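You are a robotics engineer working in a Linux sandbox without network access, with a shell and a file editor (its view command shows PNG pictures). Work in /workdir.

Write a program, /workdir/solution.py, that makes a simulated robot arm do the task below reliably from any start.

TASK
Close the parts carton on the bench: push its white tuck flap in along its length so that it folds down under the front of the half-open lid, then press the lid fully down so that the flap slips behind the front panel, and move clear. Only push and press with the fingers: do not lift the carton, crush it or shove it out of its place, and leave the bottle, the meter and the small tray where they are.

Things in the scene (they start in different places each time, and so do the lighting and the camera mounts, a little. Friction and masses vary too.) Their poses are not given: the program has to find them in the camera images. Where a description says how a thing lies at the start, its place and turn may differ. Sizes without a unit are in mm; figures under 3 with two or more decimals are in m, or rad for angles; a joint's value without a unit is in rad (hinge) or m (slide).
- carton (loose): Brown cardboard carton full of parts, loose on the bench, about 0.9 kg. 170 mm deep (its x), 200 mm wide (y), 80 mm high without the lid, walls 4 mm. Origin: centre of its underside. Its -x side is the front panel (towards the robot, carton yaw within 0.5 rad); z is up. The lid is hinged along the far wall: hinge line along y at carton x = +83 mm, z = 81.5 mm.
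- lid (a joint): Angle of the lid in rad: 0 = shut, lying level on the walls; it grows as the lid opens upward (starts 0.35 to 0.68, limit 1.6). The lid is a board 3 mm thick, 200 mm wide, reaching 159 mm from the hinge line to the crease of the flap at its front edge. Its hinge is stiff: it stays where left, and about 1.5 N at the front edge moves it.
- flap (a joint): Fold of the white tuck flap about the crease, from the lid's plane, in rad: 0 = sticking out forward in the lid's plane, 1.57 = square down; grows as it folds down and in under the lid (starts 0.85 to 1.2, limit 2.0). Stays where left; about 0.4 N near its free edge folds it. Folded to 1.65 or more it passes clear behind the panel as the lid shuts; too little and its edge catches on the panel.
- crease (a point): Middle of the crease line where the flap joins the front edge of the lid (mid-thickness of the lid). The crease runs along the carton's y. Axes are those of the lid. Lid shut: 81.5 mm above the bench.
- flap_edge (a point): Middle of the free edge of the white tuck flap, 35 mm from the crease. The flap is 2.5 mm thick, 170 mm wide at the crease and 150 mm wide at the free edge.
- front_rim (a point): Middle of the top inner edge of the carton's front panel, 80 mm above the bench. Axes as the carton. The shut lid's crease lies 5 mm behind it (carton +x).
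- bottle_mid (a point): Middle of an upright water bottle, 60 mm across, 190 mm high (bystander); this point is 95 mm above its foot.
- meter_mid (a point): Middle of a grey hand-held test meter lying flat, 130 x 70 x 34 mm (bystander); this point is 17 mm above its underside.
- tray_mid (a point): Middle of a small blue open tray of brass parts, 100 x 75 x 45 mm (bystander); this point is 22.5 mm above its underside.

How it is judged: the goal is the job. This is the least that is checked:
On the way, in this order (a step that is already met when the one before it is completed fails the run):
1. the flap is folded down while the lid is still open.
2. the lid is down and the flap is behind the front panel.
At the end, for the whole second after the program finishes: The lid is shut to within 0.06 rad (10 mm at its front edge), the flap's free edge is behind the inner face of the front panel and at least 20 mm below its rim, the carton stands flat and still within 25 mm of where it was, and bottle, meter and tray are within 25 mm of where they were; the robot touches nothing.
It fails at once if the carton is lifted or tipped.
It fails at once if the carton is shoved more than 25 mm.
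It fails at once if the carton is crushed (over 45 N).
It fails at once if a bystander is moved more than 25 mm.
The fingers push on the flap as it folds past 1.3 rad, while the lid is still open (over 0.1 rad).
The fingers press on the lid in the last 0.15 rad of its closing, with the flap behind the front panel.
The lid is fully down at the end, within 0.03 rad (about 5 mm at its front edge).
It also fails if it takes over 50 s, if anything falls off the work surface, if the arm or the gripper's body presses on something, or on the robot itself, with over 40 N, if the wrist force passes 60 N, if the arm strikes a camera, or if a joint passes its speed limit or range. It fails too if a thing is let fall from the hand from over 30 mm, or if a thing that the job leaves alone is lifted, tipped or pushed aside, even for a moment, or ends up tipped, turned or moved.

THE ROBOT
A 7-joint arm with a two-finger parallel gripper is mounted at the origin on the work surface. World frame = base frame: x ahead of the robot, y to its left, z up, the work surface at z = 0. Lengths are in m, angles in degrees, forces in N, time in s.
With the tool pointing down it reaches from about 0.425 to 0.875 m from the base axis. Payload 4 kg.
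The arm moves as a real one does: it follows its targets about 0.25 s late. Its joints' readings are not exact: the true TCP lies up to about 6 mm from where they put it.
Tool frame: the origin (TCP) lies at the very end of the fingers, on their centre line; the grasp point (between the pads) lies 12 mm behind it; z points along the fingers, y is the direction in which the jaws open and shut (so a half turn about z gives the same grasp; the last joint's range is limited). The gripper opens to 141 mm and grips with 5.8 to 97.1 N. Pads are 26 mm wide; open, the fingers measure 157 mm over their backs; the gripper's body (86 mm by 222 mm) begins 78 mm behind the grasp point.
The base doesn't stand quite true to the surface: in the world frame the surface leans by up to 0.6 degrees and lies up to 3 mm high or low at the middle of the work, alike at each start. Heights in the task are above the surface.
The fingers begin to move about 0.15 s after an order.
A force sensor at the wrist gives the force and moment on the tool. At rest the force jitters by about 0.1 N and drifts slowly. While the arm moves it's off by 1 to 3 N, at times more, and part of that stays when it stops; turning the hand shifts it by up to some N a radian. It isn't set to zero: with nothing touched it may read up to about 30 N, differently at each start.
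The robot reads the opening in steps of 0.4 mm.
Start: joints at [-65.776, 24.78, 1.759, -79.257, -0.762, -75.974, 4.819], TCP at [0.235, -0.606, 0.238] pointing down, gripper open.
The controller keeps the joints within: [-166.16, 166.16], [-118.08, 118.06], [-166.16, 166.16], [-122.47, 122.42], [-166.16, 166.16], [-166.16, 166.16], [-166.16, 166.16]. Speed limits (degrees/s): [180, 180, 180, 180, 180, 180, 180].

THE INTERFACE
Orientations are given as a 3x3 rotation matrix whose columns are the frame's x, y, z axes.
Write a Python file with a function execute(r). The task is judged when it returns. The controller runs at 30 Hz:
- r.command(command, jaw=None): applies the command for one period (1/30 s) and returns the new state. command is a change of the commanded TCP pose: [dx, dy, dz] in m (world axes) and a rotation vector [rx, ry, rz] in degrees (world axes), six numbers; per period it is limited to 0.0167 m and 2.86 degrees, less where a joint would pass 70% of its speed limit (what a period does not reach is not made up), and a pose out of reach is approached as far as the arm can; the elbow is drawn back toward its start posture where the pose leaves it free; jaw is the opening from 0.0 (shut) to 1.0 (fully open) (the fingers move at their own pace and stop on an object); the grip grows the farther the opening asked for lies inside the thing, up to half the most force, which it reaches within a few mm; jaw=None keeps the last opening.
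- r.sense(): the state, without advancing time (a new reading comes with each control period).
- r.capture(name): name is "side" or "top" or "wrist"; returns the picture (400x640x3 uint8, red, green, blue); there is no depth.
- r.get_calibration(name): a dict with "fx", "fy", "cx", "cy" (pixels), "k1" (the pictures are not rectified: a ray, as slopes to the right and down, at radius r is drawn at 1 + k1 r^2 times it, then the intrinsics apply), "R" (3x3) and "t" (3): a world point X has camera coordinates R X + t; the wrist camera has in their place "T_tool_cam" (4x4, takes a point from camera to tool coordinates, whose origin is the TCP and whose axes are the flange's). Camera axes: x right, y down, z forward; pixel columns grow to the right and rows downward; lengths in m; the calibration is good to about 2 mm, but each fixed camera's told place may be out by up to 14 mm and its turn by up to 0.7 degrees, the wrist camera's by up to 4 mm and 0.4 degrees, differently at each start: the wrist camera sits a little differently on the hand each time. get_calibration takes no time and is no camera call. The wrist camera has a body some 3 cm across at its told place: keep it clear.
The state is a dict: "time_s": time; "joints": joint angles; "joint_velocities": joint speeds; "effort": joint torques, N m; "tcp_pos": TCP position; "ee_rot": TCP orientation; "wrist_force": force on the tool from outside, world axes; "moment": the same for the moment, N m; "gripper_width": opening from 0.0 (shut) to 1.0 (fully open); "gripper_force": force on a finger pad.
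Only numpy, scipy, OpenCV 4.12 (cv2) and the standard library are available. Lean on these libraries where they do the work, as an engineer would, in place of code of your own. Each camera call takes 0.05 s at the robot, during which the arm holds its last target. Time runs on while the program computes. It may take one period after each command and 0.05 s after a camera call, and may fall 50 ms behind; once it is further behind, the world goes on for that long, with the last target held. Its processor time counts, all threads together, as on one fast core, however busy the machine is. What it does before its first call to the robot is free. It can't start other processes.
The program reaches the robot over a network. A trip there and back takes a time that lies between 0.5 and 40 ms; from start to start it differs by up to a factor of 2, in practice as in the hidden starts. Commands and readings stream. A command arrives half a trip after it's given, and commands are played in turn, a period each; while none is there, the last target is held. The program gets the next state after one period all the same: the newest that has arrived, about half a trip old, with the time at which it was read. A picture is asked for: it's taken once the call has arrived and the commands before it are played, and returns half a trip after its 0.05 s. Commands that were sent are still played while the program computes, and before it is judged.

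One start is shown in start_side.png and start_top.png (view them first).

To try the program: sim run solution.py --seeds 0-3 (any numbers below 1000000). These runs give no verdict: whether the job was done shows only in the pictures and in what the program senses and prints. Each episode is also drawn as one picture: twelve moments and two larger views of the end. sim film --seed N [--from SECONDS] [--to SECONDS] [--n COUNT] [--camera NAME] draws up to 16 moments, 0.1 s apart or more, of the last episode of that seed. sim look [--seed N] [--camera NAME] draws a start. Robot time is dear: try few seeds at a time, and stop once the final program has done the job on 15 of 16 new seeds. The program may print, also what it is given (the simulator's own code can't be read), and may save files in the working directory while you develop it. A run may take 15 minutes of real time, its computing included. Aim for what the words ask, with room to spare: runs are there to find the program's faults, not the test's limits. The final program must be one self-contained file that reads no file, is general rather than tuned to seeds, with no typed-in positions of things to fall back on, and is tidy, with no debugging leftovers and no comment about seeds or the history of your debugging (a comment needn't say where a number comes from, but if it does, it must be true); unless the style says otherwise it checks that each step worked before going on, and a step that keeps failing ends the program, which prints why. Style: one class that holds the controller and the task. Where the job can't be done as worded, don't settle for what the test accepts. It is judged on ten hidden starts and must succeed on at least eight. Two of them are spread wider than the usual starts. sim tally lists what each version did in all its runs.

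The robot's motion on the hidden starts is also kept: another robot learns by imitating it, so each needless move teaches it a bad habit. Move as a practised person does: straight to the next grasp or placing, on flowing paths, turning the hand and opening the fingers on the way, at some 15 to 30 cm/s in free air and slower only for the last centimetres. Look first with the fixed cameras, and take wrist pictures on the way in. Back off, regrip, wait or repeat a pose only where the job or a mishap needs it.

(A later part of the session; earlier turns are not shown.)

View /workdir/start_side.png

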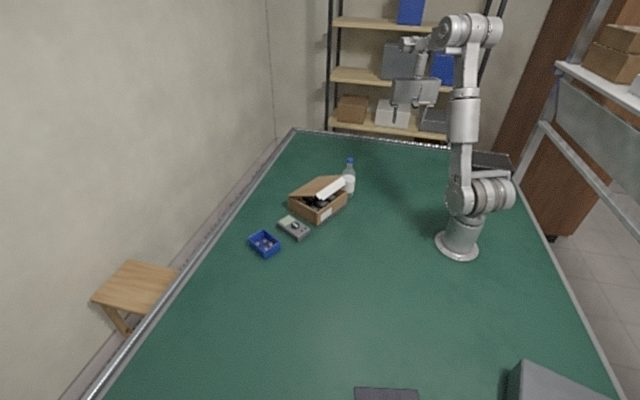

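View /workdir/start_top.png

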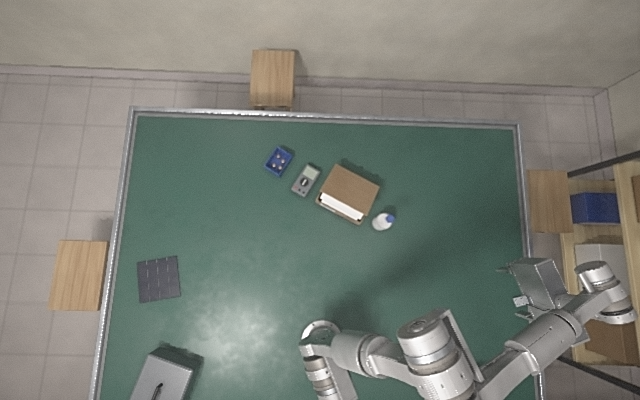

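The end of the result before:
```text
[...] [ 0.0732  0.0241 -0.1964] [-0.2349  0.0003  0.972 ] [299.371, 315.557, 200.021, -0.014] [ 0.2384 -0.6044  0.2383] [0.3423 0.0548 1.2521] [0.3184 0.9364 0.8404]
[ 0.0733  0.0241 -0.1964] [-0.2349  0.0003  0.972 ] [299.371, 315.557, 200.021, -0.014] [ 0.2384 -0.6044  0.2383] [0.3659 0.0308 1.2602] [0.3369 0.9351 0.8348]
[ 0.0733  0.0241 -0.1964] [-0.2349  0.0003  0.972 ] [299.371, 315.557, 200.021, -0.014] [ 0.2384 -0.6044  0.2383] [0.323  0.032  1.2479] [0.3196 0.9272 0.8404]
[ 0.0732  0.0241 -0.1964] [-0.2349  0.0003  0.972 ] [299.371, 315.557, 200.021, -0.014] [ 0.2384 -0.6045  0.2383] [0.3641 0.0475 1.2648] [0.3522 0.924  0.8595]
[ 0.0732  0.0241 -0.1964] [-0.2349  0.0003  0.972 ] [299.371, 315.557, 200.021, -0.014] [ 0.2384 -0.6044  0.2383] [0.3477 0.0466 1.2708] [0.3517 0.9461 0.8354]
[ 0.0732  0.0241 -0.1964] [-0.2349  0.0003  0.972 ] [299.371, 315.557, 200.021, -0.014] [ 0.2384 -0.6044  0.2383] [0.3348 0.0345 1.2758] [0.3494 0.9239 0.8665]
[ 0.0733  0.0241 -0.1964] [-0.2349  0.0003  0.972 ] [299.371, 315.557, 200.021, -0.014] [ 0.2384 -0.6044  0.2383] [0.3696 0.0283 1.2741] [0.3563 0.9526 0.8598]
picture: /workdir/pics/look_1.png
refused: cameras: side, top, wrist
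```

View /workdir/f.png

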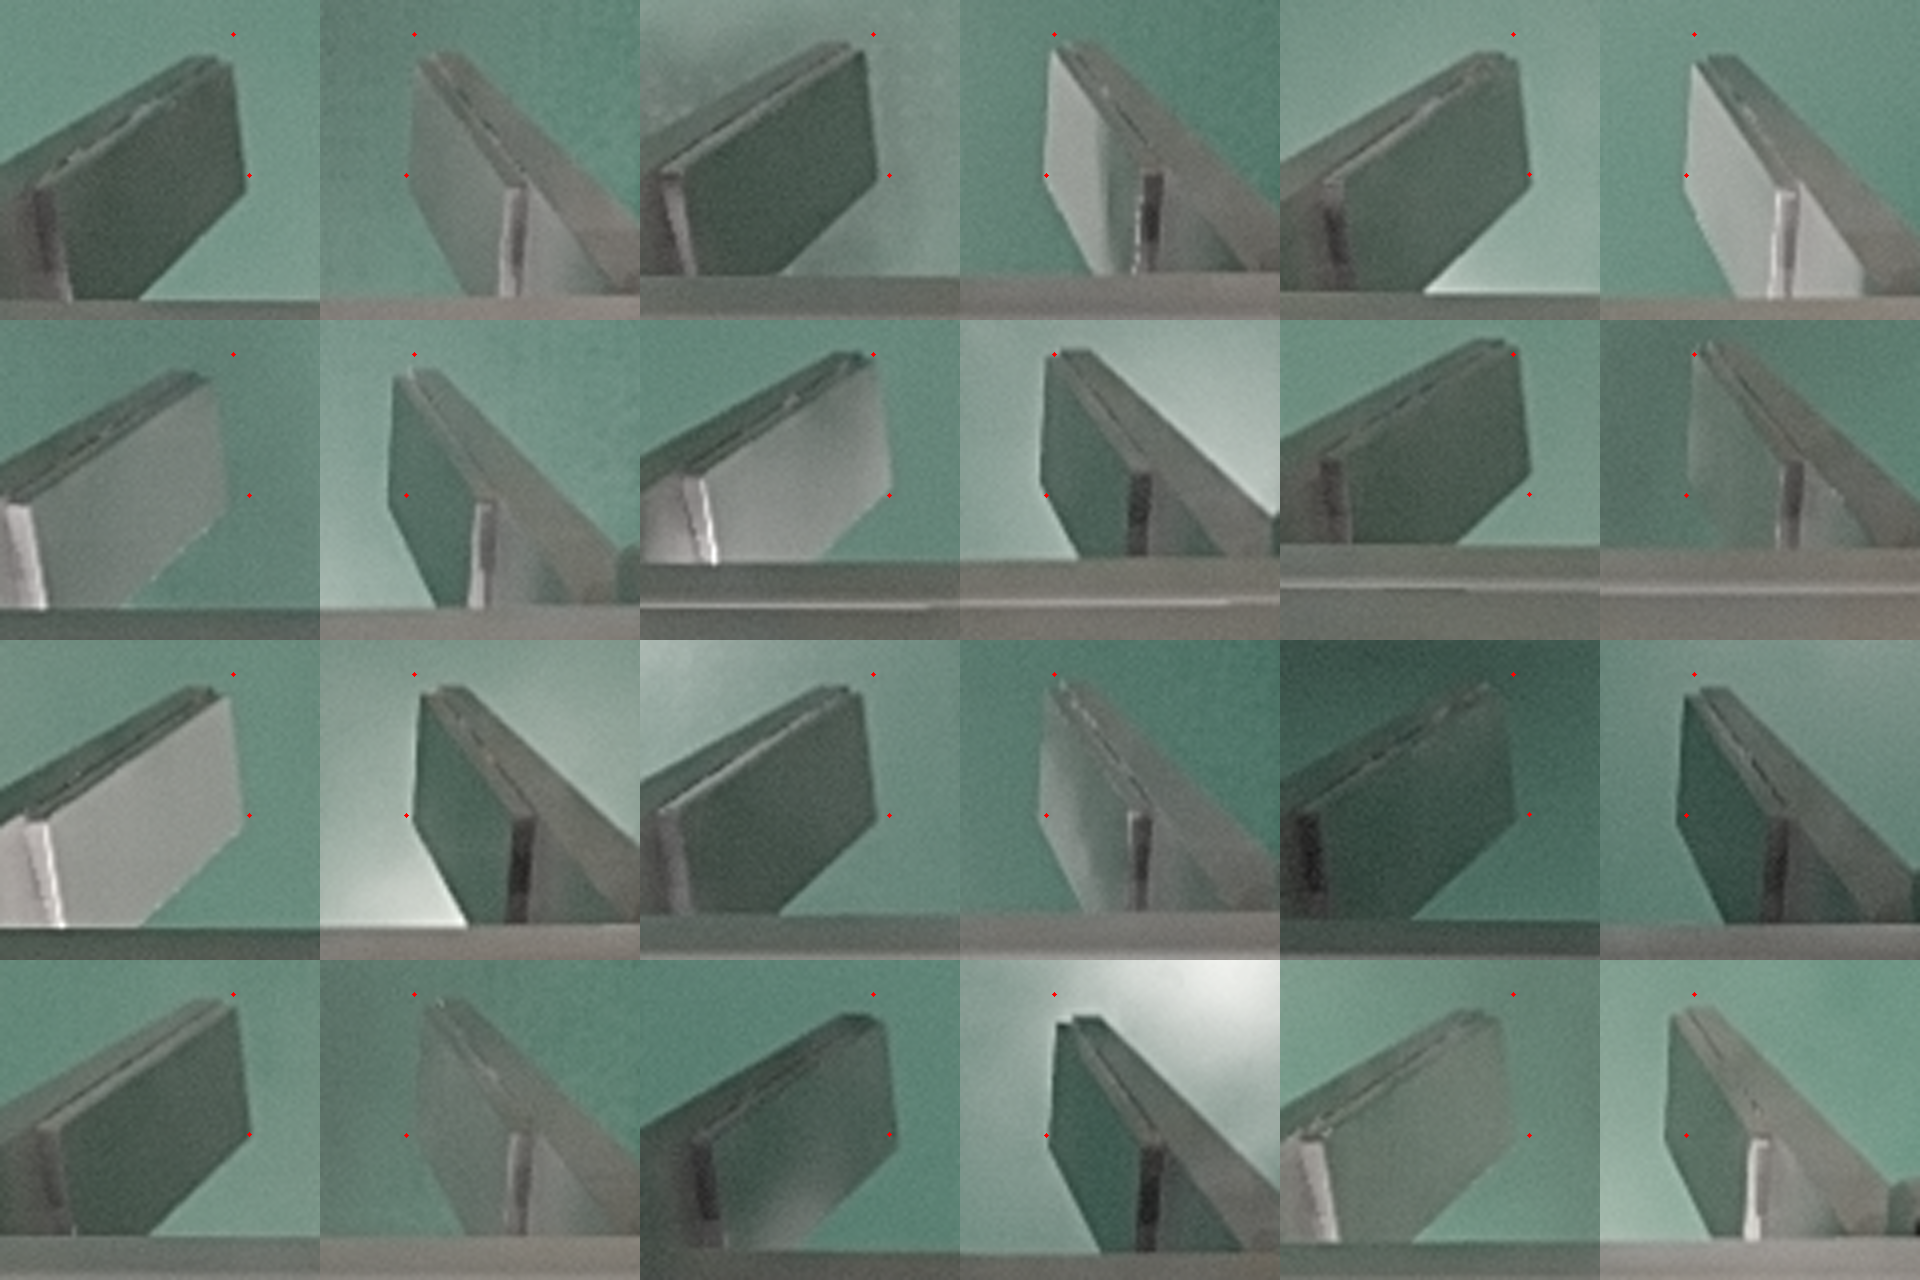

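```bash
cd /workdir; cat > fing2.py <<'E'
import pickle,glob,cv2,numpy as np
fs=sorted(glob.glob('data/p_*.pkl'))
# align wrist pictures on the fingers, average the gradient magnitude
G=[]
for f in fs:
    im=pickle.load(open(f,'rb'))['wrist'][0].astype(np.float32)
    g=cv2.GaussianBlur(im,(0,0),.7); m=np.sqrt((cv2.Sobel(g,-1,1,0)**2+cv2.Sobel(g,-1,0,1)**2).sum(2)); G.append(np.minimum(m,80))
out=[]
for x0,x1 in((125,195),(370,440)):
    t=G[0][215:272,x0:x1]; sh=[]
    for g in G:
        r=cv2.matchTemplate(cv2.resize(g[203:284,x0-12:x1+12],None,fx=4,fy=4,interpolation=cv2.INTER_CUBIC),cv2.resize(t,None,fx=4,fy=4,interpolation=cv2.INTER_CUBIC),cv2.TM_CCOEFF_NORMED)
        sh.append(np.array(cv2.minMaxLoc(r)[3])/4-12)
    sh=np.array(sh); print(sh.T); sh-=sh.mean(0)
    A=np.mean([cv2.warpAffine(g,np.float32([[1,0,-s[0]],[0,1,-s[1]]]),(640,400)) for g,s in zip(G,sh)],0)
    c=cv2.cvtColor(np.uint8(cv2.resize(A[210:290,x0-10:x0+80],None,fx=10,fy=10,interpolation=cv2.INTER_CUBIC).clip(0,80)*3),cv2.COLOR_GRAY2BGR)
    cal=pickle.load(open(fs[0],'rb'))['wrist'][1]; M=cal['T_tool_cam']
    def pr(P):
        q=(np.array(P)-M[:3,3])@M[:3,:3]; s=q[:2]/q[2]; s=s*(1+cal['k1']*s@s); return s*cal['fx']+[cal['cx'],cal['cy']]
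    sg=-1 if x0<200 else 1
    for x in(-.013,-.011,.011,.013):
      for y in (.0705,.0785):
       for z in (0,-.01,-.02,-.03,-.04):
        p=(pr([x,sg*y,z])-[x0-10,210]+.5)*10
        cv2.circle(c,tuple(int(v) for v in p),3,(0,0,255) if y<.075 else (0,255,0),-1)
    out.append(c)
cv2.imwrite('f.png',np.hstack(out))
E
python3 fing2.py
```

View /workdir/f.png

```text
[[  0.    -2.     1.5   -4.75   1.25   1.25  -0.75  -2.5   -3.     1.
    3.5   -3.  ]
 [  0.    -4.    -1.25  -1.5   -6.5  -10.25  -2.25  -3.5   -3.5   -4.25
   -1.    -2.  ]]
[[ 0.   -1.25 -1.75 -6.5  -2.75 -0.75  1.25 -3.25 -3.75  1.   -0.5  -7.5 ]
 [ 0.   -3.25  0.5  -1.25 -7.25 -9.5  -2.5  -3.25 -1.5  -3.75  0.25 -1.75]]
```

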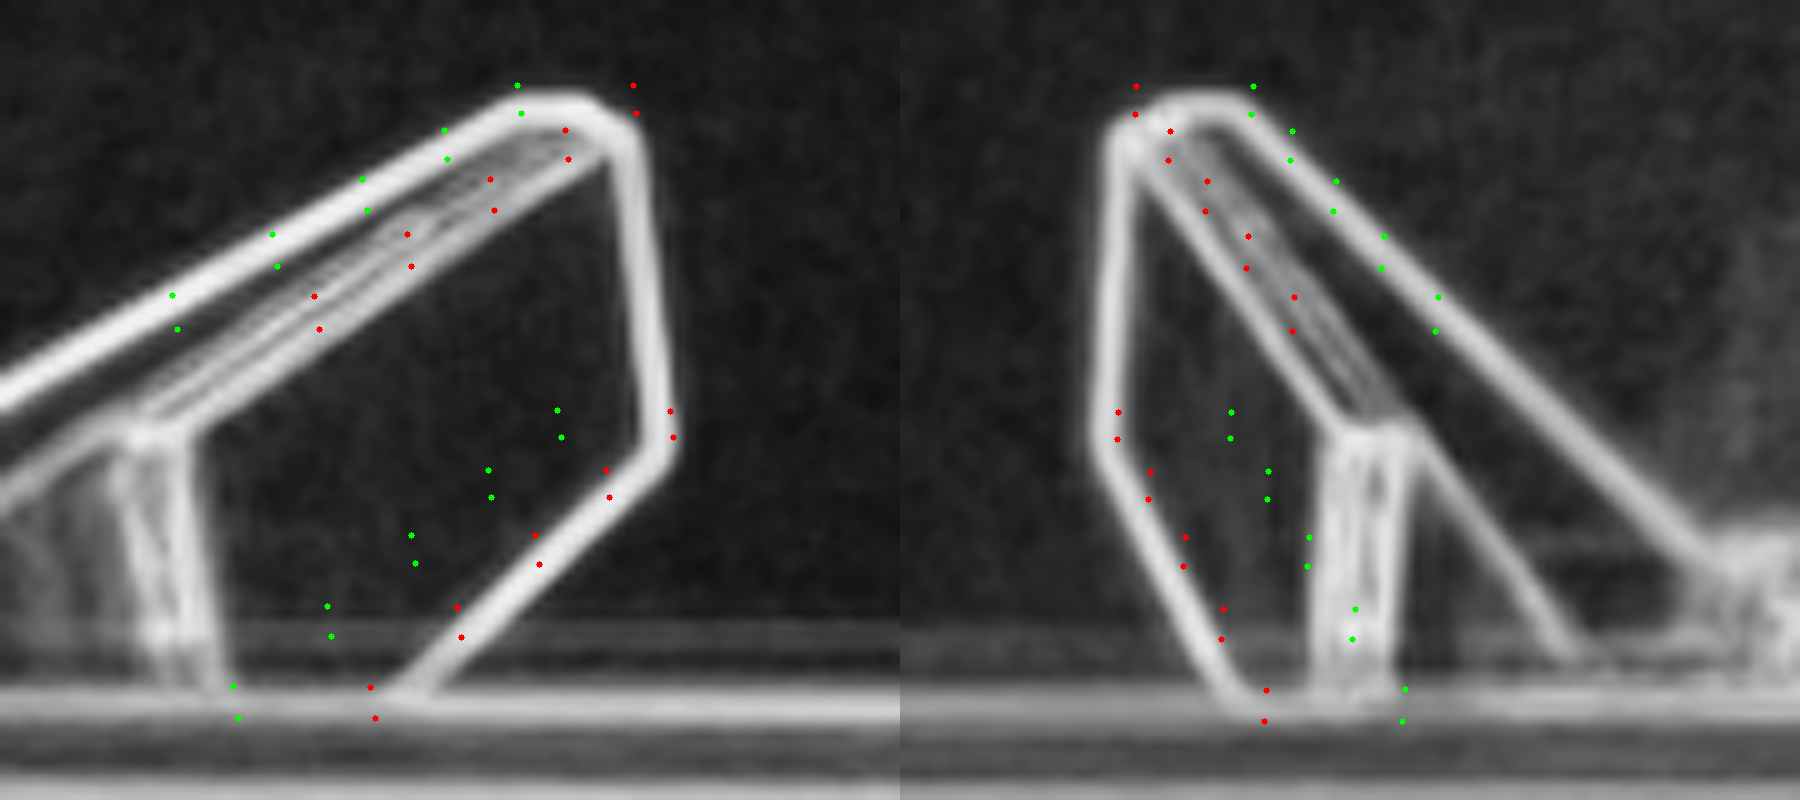

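```bash
cd /workdir; cat > solution.py <<'E'
"""Close the parts carton: fold the tuck flap in with two fingertips, then press the lid shut.

The top camera finds the carton roughly. The wrist camera, its mount corrected from the
fingers it sees, measures carton, lid and flap on the way in and checks each step.
A carton estimate is the vector (x, y, z, yaw, lid angle, flap angle) in m and rad.
"""
from collections import namedtuple

import cv2
import numpy as np
from scipy.interpolate import BSpline
from scipy.optimize import least_squares
from scipy.spatial.transform import Rotation

cv2.setNumThreads(1)

DT = 1 / 30
X, Y, Z, YAW, LID, FLAP = range(6)

# Carton, in its own frame.
HALF_DEPTH, HALF_WIDTH, WALL_HEIGHT = 0.085, 0.100, 0.080
HINGE = np.array([0.083, 0.0, 0.0815])
LID_LENGTH, LID_SKIN = 0.159, 0.0015        # skin: half the board's thickness
FLAP_LENGTH, FLAP_SKIN = 0.035, 0.00125
BOTTLE_HEIGHT = 0.190

# Hand.
MAX_OPENING, FINGER_THICKNESS, PAD_HALF = 0.141, 0.008, 0.013
WORK_OPENING = 0.060                        # spreads the push along the flap
BODY_ROW = 268                              # the gripper's body hides wrist rows below this

# Task.
FOLD_GOAL, FOLD_ENOUGH = 1.84, 1.65
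PUSH_RADIUS = 0.027                         # crease to where the fingertips meet the flap
PRESS_RADIUS = 0.140                        # hinge to where the fingertips meet the lid
PRESS_FORCE = 6.0
SHUT_ANGLE = 0.03
TRAVEL_HEIGHT = BOTTLE_HEIGHT + 0.06
BOTTLE_BERTH = 0.015                        # sideways shift of the hand away from the bottle
TRIES = 3

# Motion.
FREE_SPEED, NEAR_SPEED, PUSH_SPEED, TOUCH_SPEED = 0.28, 0.15, 0.05, 0.012
ACCELERATION = 0.6

Camera = namedtuple("Camera", "R t K dist")
View = namedtuple("View", "camera channels blocked")
Edge = namedtuple("Edge", "start end inside channel")
BROWN, WHITE = 0, 1


class StepFailed(Exception):
    """A step of the task could not be completed."""


def make_camera(calibration, R, t):
    c = calibration
    K = np.array([[c["fx"], 0, c["cx"]], [0, c["fy"], c["cy"]], [0, 0, 1.0]])
    return Camera(np.asarray(R), np.asarray(t), K, np.array([c["k1"], 0, 0, 0.0]))


def project(camera, points):
    """Pixels of the points (n x 3)."""
    local = points @ camera.R.T + camera.t
    slopes = local[:, :2] / local[:, 2:]
    slopes *= 1 + camera.dist[0] * np.sum(slopes ** 2, axis=1, keepdims=True)
    return slopes * np.diag(camera.K)[:2] + camera.K[:2, 2]


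def back_project(camera, pixels, height):
    """Points at the given height that are seen at the pixels (n x 2)."""
    slopes = cv2.undistortPoints(np.float64(pixels).reshape(-1, 1, 2), camera.K, camera.dist)
    rays = cv2.convertPointsToHomogeneous(slopes)[:, 0] @ camera.R
    eye = -camera.R.T @ camera.t
    return eye + rays * (height - eye[2]) / rays[:, 2:]


def sample(image, pixels):
    """Interpolated image values at an (n x m x 2) array of pixels."""
    return cv2.remap(image, np.float32(pixels), None, cv2.INTER_LINEAR,
                     borderMode=cv2.BORDER_REPLICATE)


def colour_channels(picture):
    """Brownness and whiteness of a picture, in units of its median brightness."""
    image = cv2.GaussianBlur(np.float32(picture), (0, 0), 0.7)
    red, green, blue = cv2.split(image / max(np.median(image[::8, ::8]), 1))
    return 2 * (red - green), np.minimum(red, blue)


def yaw_matrix(yaw):
    c, s = np.cos(yaw), np.sin(yaw)
    return np.array([[c, -s, 0], [s, c, 0], [0, 0, 1]])


def to_world(carton, points):
    return np.asarray(points) @ yaw_matrix(carton[YAW]).T + carton[:3]


def to_carton(carton, points):
    return (np.asarray(points) - carton[:3]) @ yaw_matrix(carton[YAW])


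def board_point(origin, slope, along, above):
    """Point on a board that reaches from origin toward the carton's front, rising by slope."""
    c, s = np.cos(slope), np.sin(slope)
    return origin + np.array([above * s - along * c, 0, above * c + along * s])


def lid_point(lid, along, above=LID_SKIN):
    return board_point(HINGE, lid, along, above)


def flap_point(lid, flap, along, above=FLAP_SKIN):
    return board_point(lid_point(lid, LID_LENGTH, 0), lid - flap, along, above)


def carton_edges(carton, parts):
    """Edges seen from above, in the carton's frame; each has its colour on its inside."""
    lid, flap = carton[LID], carton[FLAP]
    y = np.array([0, 1.0, 0])
    back, front = lid_point(lid, 0), lid_point(lid, LID_LENGTH)
    middle = (back + front) / 2
    edges = []
    if "lid" in parts:
        edges.append(Edge(back - 0.09 * y, back + 0.09 * y, middle, BROWN))
        for side in (-HALF_WIDTH * y, HALF_WIDTH * y):
            edges.append(Edge(lid_point(lid, 0.02) + side, lid_point(lid, 0.155) + side,
                              middle, BROWN))
    if "crease" in parts:
        edges.append(Edge(front - 0.075 * y, front + 0.075 * y, 2 * front - back, WHITE))
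    if "front" in parts:
        edges.append(Edge(front - 0.095 * y, front + 0.095 * y, middle, BROWN))
    if "flap" in parts:
        tip = flap_point(lid, flap, FLAP_LENGTH)
        edges.append(Edge(tip - 0.07 * y, tip + 0.07 * y, middle, WHITE))
    return edges


def edge_points(carton, parts, count):
    """World points spread along the carton's edges (edges x count x 3)."""
    edges = carton_edges(carton, parts)
    starts, ends = np.array([e.start for e in edges]), np.array([e.end for e in edges])
    shares = np.linspace(0, 1, count)[:, None]
    return to_world(carton, starts[:, None] + shares * (ends - starts)[:, None])


def find_edges(view, carton, parts, count, reach):
    """Search across the predicted edges for the sharpest fall of their colour.

    Returns the pixels found, the edges' outward normals and a mask of the usable ones.
    """
    steps = np.arange(-reach - 1, reach + 2.0)
    rows = np.arange(count)
    found, normals, usable = [], [], []
    for edge, points in zip(carton_edges(carton, parts), edge_points(carton, parts, count)):
        pixels = project(view.camera, points)
        inside = project(view.camera, to_world(carton, [edge.inside]))[0]
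        du, dv = pixels[-1] - pixels[0]
        normal = np.array([dv, -du]) / np.hypot(du, dv)
        normal *= np.sign(normal @ (pixels[0] - inside))
        lines = pixels[:, None] + steps[:, None] * normal
        fall = -np.gradient(sample(view.channels[edge.channel], lines), axis=1)
        fall[sample(view.blocked, lines) > 0] = 0
        best = 1 + np.argmax(fall[:, 1:-1], axis=1)
        before, peak, after = (fall[rows, best + k] for k in (-1, 0, 1))
        fraction = 0.5 * (after - before) / np.maximum(2 * peak - before - after, 1e-6)
        found.append(pixels + (steps[best] + np.clip(fraction, -1, 1))[:, None] * normal)
        normals.append(np.tile(normal, (count, 1)))
        usable.append((peak > 0.04) & (sample(view.blocked, pixels[None])[0] == 0))
    return np.vstack(found), np.vstack(normals), np.concatenate(usable)


def fit_edges(view, carton, prior, spread, parts, reach, count=16):
    """One round of edge search and robust fit: the estimate and the share of edges matched."""
    found, normals, usable = find_edges(view, carton, parts, count, reach)

    def residuals(estimate):
        pixels = project(view.camera, edge_points(estimate, parts, count).reshape(-1, 3))
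        misses = np.sum((pixels - found) * normals, axis=1)[usable]
        return np.concatenate([misses, (estimate - prior) / spread])

    fit = least_squares(residuals, carton, loss="soft_l1", f_scale=max(0.5, reach / 10),
                        x_scale=spread, max_nfev=6)
    return fit.x, np.sum(np.abs(fit.fun[:-len(carton)]) < 1.5) / len(usable)


def fold_seen(view, carton):
    """The flap's angle, from how far its white face shows beyond the crease.

    Also returns the angle from which the lid would hide it: no larger one can be told.
    """
    folds = np.arange(0.6, 2.01, 0.02)
    across = np.outer(np.linspace(-0.068, 0.068, 30), [0, 1, 0])
    tips = np.array([flap_point(carton[LID], fold, FLAP_LENGTH) for fold in folds])
    ends = to_world(carton, [lid_point(carton[LID], LID_LENGTH), lid_point(carton[LID], 0.1)])
    crease, behind = project(view.camera, ends)
    outward = (crease - behind) / np.linalg.norm(crease - behind)
    pixels = project(view.camera, to_world(carton, tips[:, None] + across).reshape(-1, 3))
    pixels = pixels.reshape(len(folds), -1, 2)
    shown = (project(view.camera, to_world(carton, tips)) - crease) @ outward > 2
    hidden_from = folds[shown].max(initial=folds[0])
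    white = view.channels[WHITE]
    fall = sample(white, pixels - outward) - sample(white, pixels + outward)
    free = sample(view.blocked, pixels) == 0
    score = np.ma.median(np.ma.array(fall, mask=~free), axis=1).filled(0) * shown
    lid_white = sample(white, behind[None, None])[0, 0]
    face_white = np.ma.median(np.ma.array(sample(white, pixels - 2 * outward), mask=~free), axis=1)
    score *= face_white.filled(0) > 1.2 * lid_white
    return (folds[np.argmax(score)] if score.max() > 0.15 else hidden_from), hidden_from


class CartonCloser:
    """Controller and task."""

    def __init__(self, robot):
        self.robot = robot
        self.state = robot.sense()
        self.target = np.array(self.state["tcp_pos"])
        self.velocity = np.zeros(3)
        self.attitude = Rotation.from_matrix(self.state["ee_rot"])
        self.spin = 0.0
        self.jaw = None
        self.route = []
        self.wrist = robot.get_calibration("wrist")
        self.mount = np.array(self.wrist["T_tool_cam"])
        self.carton = None
        self.lane = 0.0

    # Perception

    def locate_carton(self):
        """Rough carton estimate from the top camera; picks a lane away from the bottle."""
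        picture = self.robot.capture("top")
        calibration = self.robot.get_calibration("top")
        camera = make_camera(calibration, calibration["R"], calibration["t"])
        hsv = cv2.cvtColor(cv2.blur(picture, (3, 3)), cv2.COLOR_RGB2HSV)
        view = View(camera, colour_channels(picture), np.zeros(picture.shape[:2], np.float32))
        spread = np.array([0.05, 0.05, 0.005, 0.3, 0.1, 0.1])
        brown = cv2.inRange(hsv, (5, 50, 30), (28, 255, 255))
        candidates = []
        for outline in cv2.findContours(brown, cv2.RETR_EXTERNAL, cv2.CHAIN_APPROX_SIMPLE)[0]:
            if cv2.contourArea(outline) < 500:
                continue
            corners = np.float32(back_project(camera, outline[:, 0], 0.1)[:, :2])
            centre, size, degrees = cv2.minAreaRect(corners)
            if np.hypot(*centre) < 1.0 and 0.16 < max(size) < 0.30:
                yaw = np.radians((degrees + 45) % 90 - 45)
                carton = guess = np.array([*centre, 0, yaw, 0.5, 1.0])
                for reach in (9, 5, 3):
                    carton, match = fit_edges(view, carton, guess, spread, ("lid", "crease"), reach)
                candidates.append((match, carton))
        match, carton = max(candidates, key=lambda c: c[0], default=(0, None))
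        if match < 0.5:
            return False
        self.carton = carton

        blue = cv2.inRange(hsv, (100, 90, 40), (130, 255, 255))
        _, _, stats, centres = cv2.connectedComponentsWithStats(blue)
        for area, centre in zip(stats[:, cv2.CC_STAT_AREA], centres):
            x, y, _ = to_carton(carton, back_project(camera, centre, BOTTLE_HEIGHT))[0]
            if 15 < area < 140 and abs(x) < 0.2 and HALF_WIDTH < abs(y) < 0.22:
                self.lane = -BOTTLE_BERTH * np.sign(y)
        return True

    def hand_camera(self, position, rotation):
        R = (rotation @ self.mount[:3, :3]).T
        return make_camera(self.wrist, R, -R @ (position + rotation @ self.mount[:3, 3]))

    def calibrate_wrist(self, picture, opening):
        """Correct the wrist camera's place on the hand from the fingertips' outlines."""
        inner, outer = opening / 2, opening / 2 + FINGER_THICKNESS
        outline = np.array([[(PAD_HALF, outer, -0.003), (PAD_HALF, outer, -0.04)],
                            [(PAD_HALF, inner + 0.004, 0), (PAD_HALF, outer - 0.001, 0)],
                            [(0.009, inner, 0), (-0.011, inner, 0)],
                            [(-PAD_HALF, inner, -0.002), (-PAD_HALF, inner, -0.016)]])
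        outline = np.vstack([outline, outline * [1, -1, 1]])
        count = 8
        points = np.linspace(outline[:, 0], outline[:, 1], count, axis=1).reshape(-1, 3)
        camera = self.hand_camera(np.zeros(3), np.eye(3))
        along = project(camera, outline[:, 1]) - project(camera, outline[:, 0])
        normals = np.repeat(along[:, ::-1] * [1, -1] / np.hypot(*along.T)[:, None], count, axis=0)
        image = cv2.GaussianBlur(np.float32(picture), (0, 0), 0.8)

        def shifted(change):
            return points @ yaw_matrix(change[3]).T + change[:3]

        def contrast(changes):
            pixels = np.array([project(camera, shifted(change)) for change in changes])
            step = sample(image, pixels + normals) - sample(image, pixels - normals)
            return np.sqrt(np.linalg.norm(step, axis=2)).mean(axis=1)

        change = np.zeros(4)
        searches = ((0, 1, 0.007, 15), (2, 3, 0.004, 7), (0, 2, 0.0015, 7), (0, 1, 0.0008, 7))
        for first, second, span, steps in searches:
            trials = np.tile(change, (steps * steps, 1))
            offsets = np.linspace(-span, span, steps)
            trials[:, first] += np.repeat(offsets, steps)
            trials[:, second] += np.tile(offsets, steps) * (3 if second == 3 else 1)
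            change = trials[np.argmax(contrast(trials))]
        turn = yaw_matrix(change[3]).T
        self.mount[:3, :3] = turn @ self.mount[:3, :3]
        self.mount[:3, 3] = turn @ (self.mount[:3, 3] - change[:3])

    def wrist_view(self):
        """Take a wrist picture without leaving the route, and mask the hand in it."""
        before = self.robot.sense()
        picture = self.robot.capture("wrist")
        self.state = self.robot.sense()
        self.step()
        return picture

    # Motion

    def step(self):
        pass
E
```

```bash
cd /workdir; cat > t_top.py <<'E'
import pickle,glob,cv2,numpy as np,time
from solution import *
np.set_printoptions(precision=4,suppress=True,linewidth=150)
class Fake:
    def __init__(s,d): s.d=d
    def sense(s): return s.d['s']
    def capture(s,n): return s.d[n][0]
    def get_calibration(s,n): return s.d[n][1]
T=[];F=[]
for f in sorted(glob.glob('data/p_*.pkl')):
    d=pickle.load(open(f,'rb')); c=CartonCloser(Fake(d)); t=time.process_time(); ok=c.locate_carton(); t1=time.process_time()
    m0=c.mount.copy(); c.calibrate_wrist(d['wrist'][0],.141); t2=time.process_time()
    print(ok,c.carton,round(np.hypot(*c.carton[:2]),3),c.lane,(c.mount-m0)[:3,3]*1000,round(t1-t,3),round(t2-t1,3))
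    cal=d['top'][1]; cam=make_camera(cal,cal['R'],cal['t'])
    px=project(cam,edge_points(c.carton,('lid','crease'),8).reshape(-1,3)); o=(px.mean(0)-[55,45]).astype(int)
    im=cv2.resize(d['top'][0][o[1]:o[1]+90,o[0]:o[0]+110,::-1],None,fx=4,fy=4,interpolation=cv2.INTER_CUBIC)
    for p in px: cv2.circle(im,tuple(((p-o+.5)*4).astype(int).tolist()),1,(0,0,255),-1)
    T.append(im)
    cam=c.hand_camera(np.zeros(3),np.eye(3)); row=[]
    for sg,x0 in((-1,120),(1,360)):
        cr=cv2.resize(d['wrist'][0][210:290,x0:x0+80,::-1],None,fx=4,fy=4,interpolation=cv2.INTER_CUBIC)
        for P in [(.013,.0785,0),(.013,.0785,-.02),(.013,.0705,0),(0,.0705,0),(-.013,.0705,0),(-.013,.0705,-.015)]:
            p=(project(cam,np.array([P])*[1,sg,1])[0]-[x0,210]+.5)*4
            cv2.circle(cr,tuple(int(v) for v in p),2,(0,0,255),-1)
        row.append(cr)
    F.append(np.hstack(row))
cv2.imwrite('m_top.png',np.vstack([np.hstack(T[i:i+4]) for i in range(0,12,4)]))
cv2.imwrite('f.png',np.vstack([np.hstack(F[i:i+3]) for i in range(0,12,3)]))
E
python3 t_top.py
```

View /workdir/m_top.png

View /workdir/f.png

```text
True [ 0.5648 -0.0602  0.0105 -0.494   0.521   1.    ] 0.568 0.015 [2.6698 0.3039 1.8333] 0.046 0.011
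True [ 0.5231 -0.1944  0.0962  0.0753  0.6162  1.    ] 0.558 0.0 [0.5    1.     2.3333] 0.036 0.011
True [ 0.6093  0.0064  0.017  -0.4094  0.5552  1.    ] 0.609 0.015 [ 3.5956 -0.3072 -1.    ] 0.034 0.011
True [0.5673 0.2112 0.0093 0.452  0.4644 1.    ] 0.605 -0.015 [2.5    3.2667 0.8333] 0.046 0.011
True [ 0.6786  0.003   0.0009 -0.4296  0.6544  1.    ] 0.679 -0.015 [-0.434   1.3167 -1.8333] 0.032 0.012
True [ 0.6038  0.2135  0.047  -0.2207  0.5356  1.    ] 0.64 0.015 [-3.0968  0.2808 -1.3333] 0.048 0.013
True [ 0.538  -0.143   0.0264 -0.1244  0.4213  1.    ] 0.557 0.015 [ 1.     -0.7333  3.1667] 0.034 0.013
True [ 0.5532  0.1902  0.0415 -0.2631  0.6024  1.    ] 0.585 0.0 [0.8962 2.0301 0.8333] 0.049 0.012
True [0.5234 0.1747 0.0128 0.2815 0.5184 1.    ] 0.552 0.0 [1.2333 2.     1.5   ] 0.035 0.013
True [ 0.645  -0.0552  0.0564  0.2634  0.5986  1.    ] 0.647 0.015 [ 0.     -1.      1.8333] 0.051 0.013
True [ 0.4918  0.0113  0.0069 -0.4693  0.4971  1.    ] 0.492 0.0 [ 3.5916 -1.3072 -1.    ] 0.045 0.012
True [ 0.6062 -0.1837  0.0088 -0.3632  0.594   1.    ] 0.633 -0.015 [ 2.5     3.5333 -1.1667] 0.031 0.012
```

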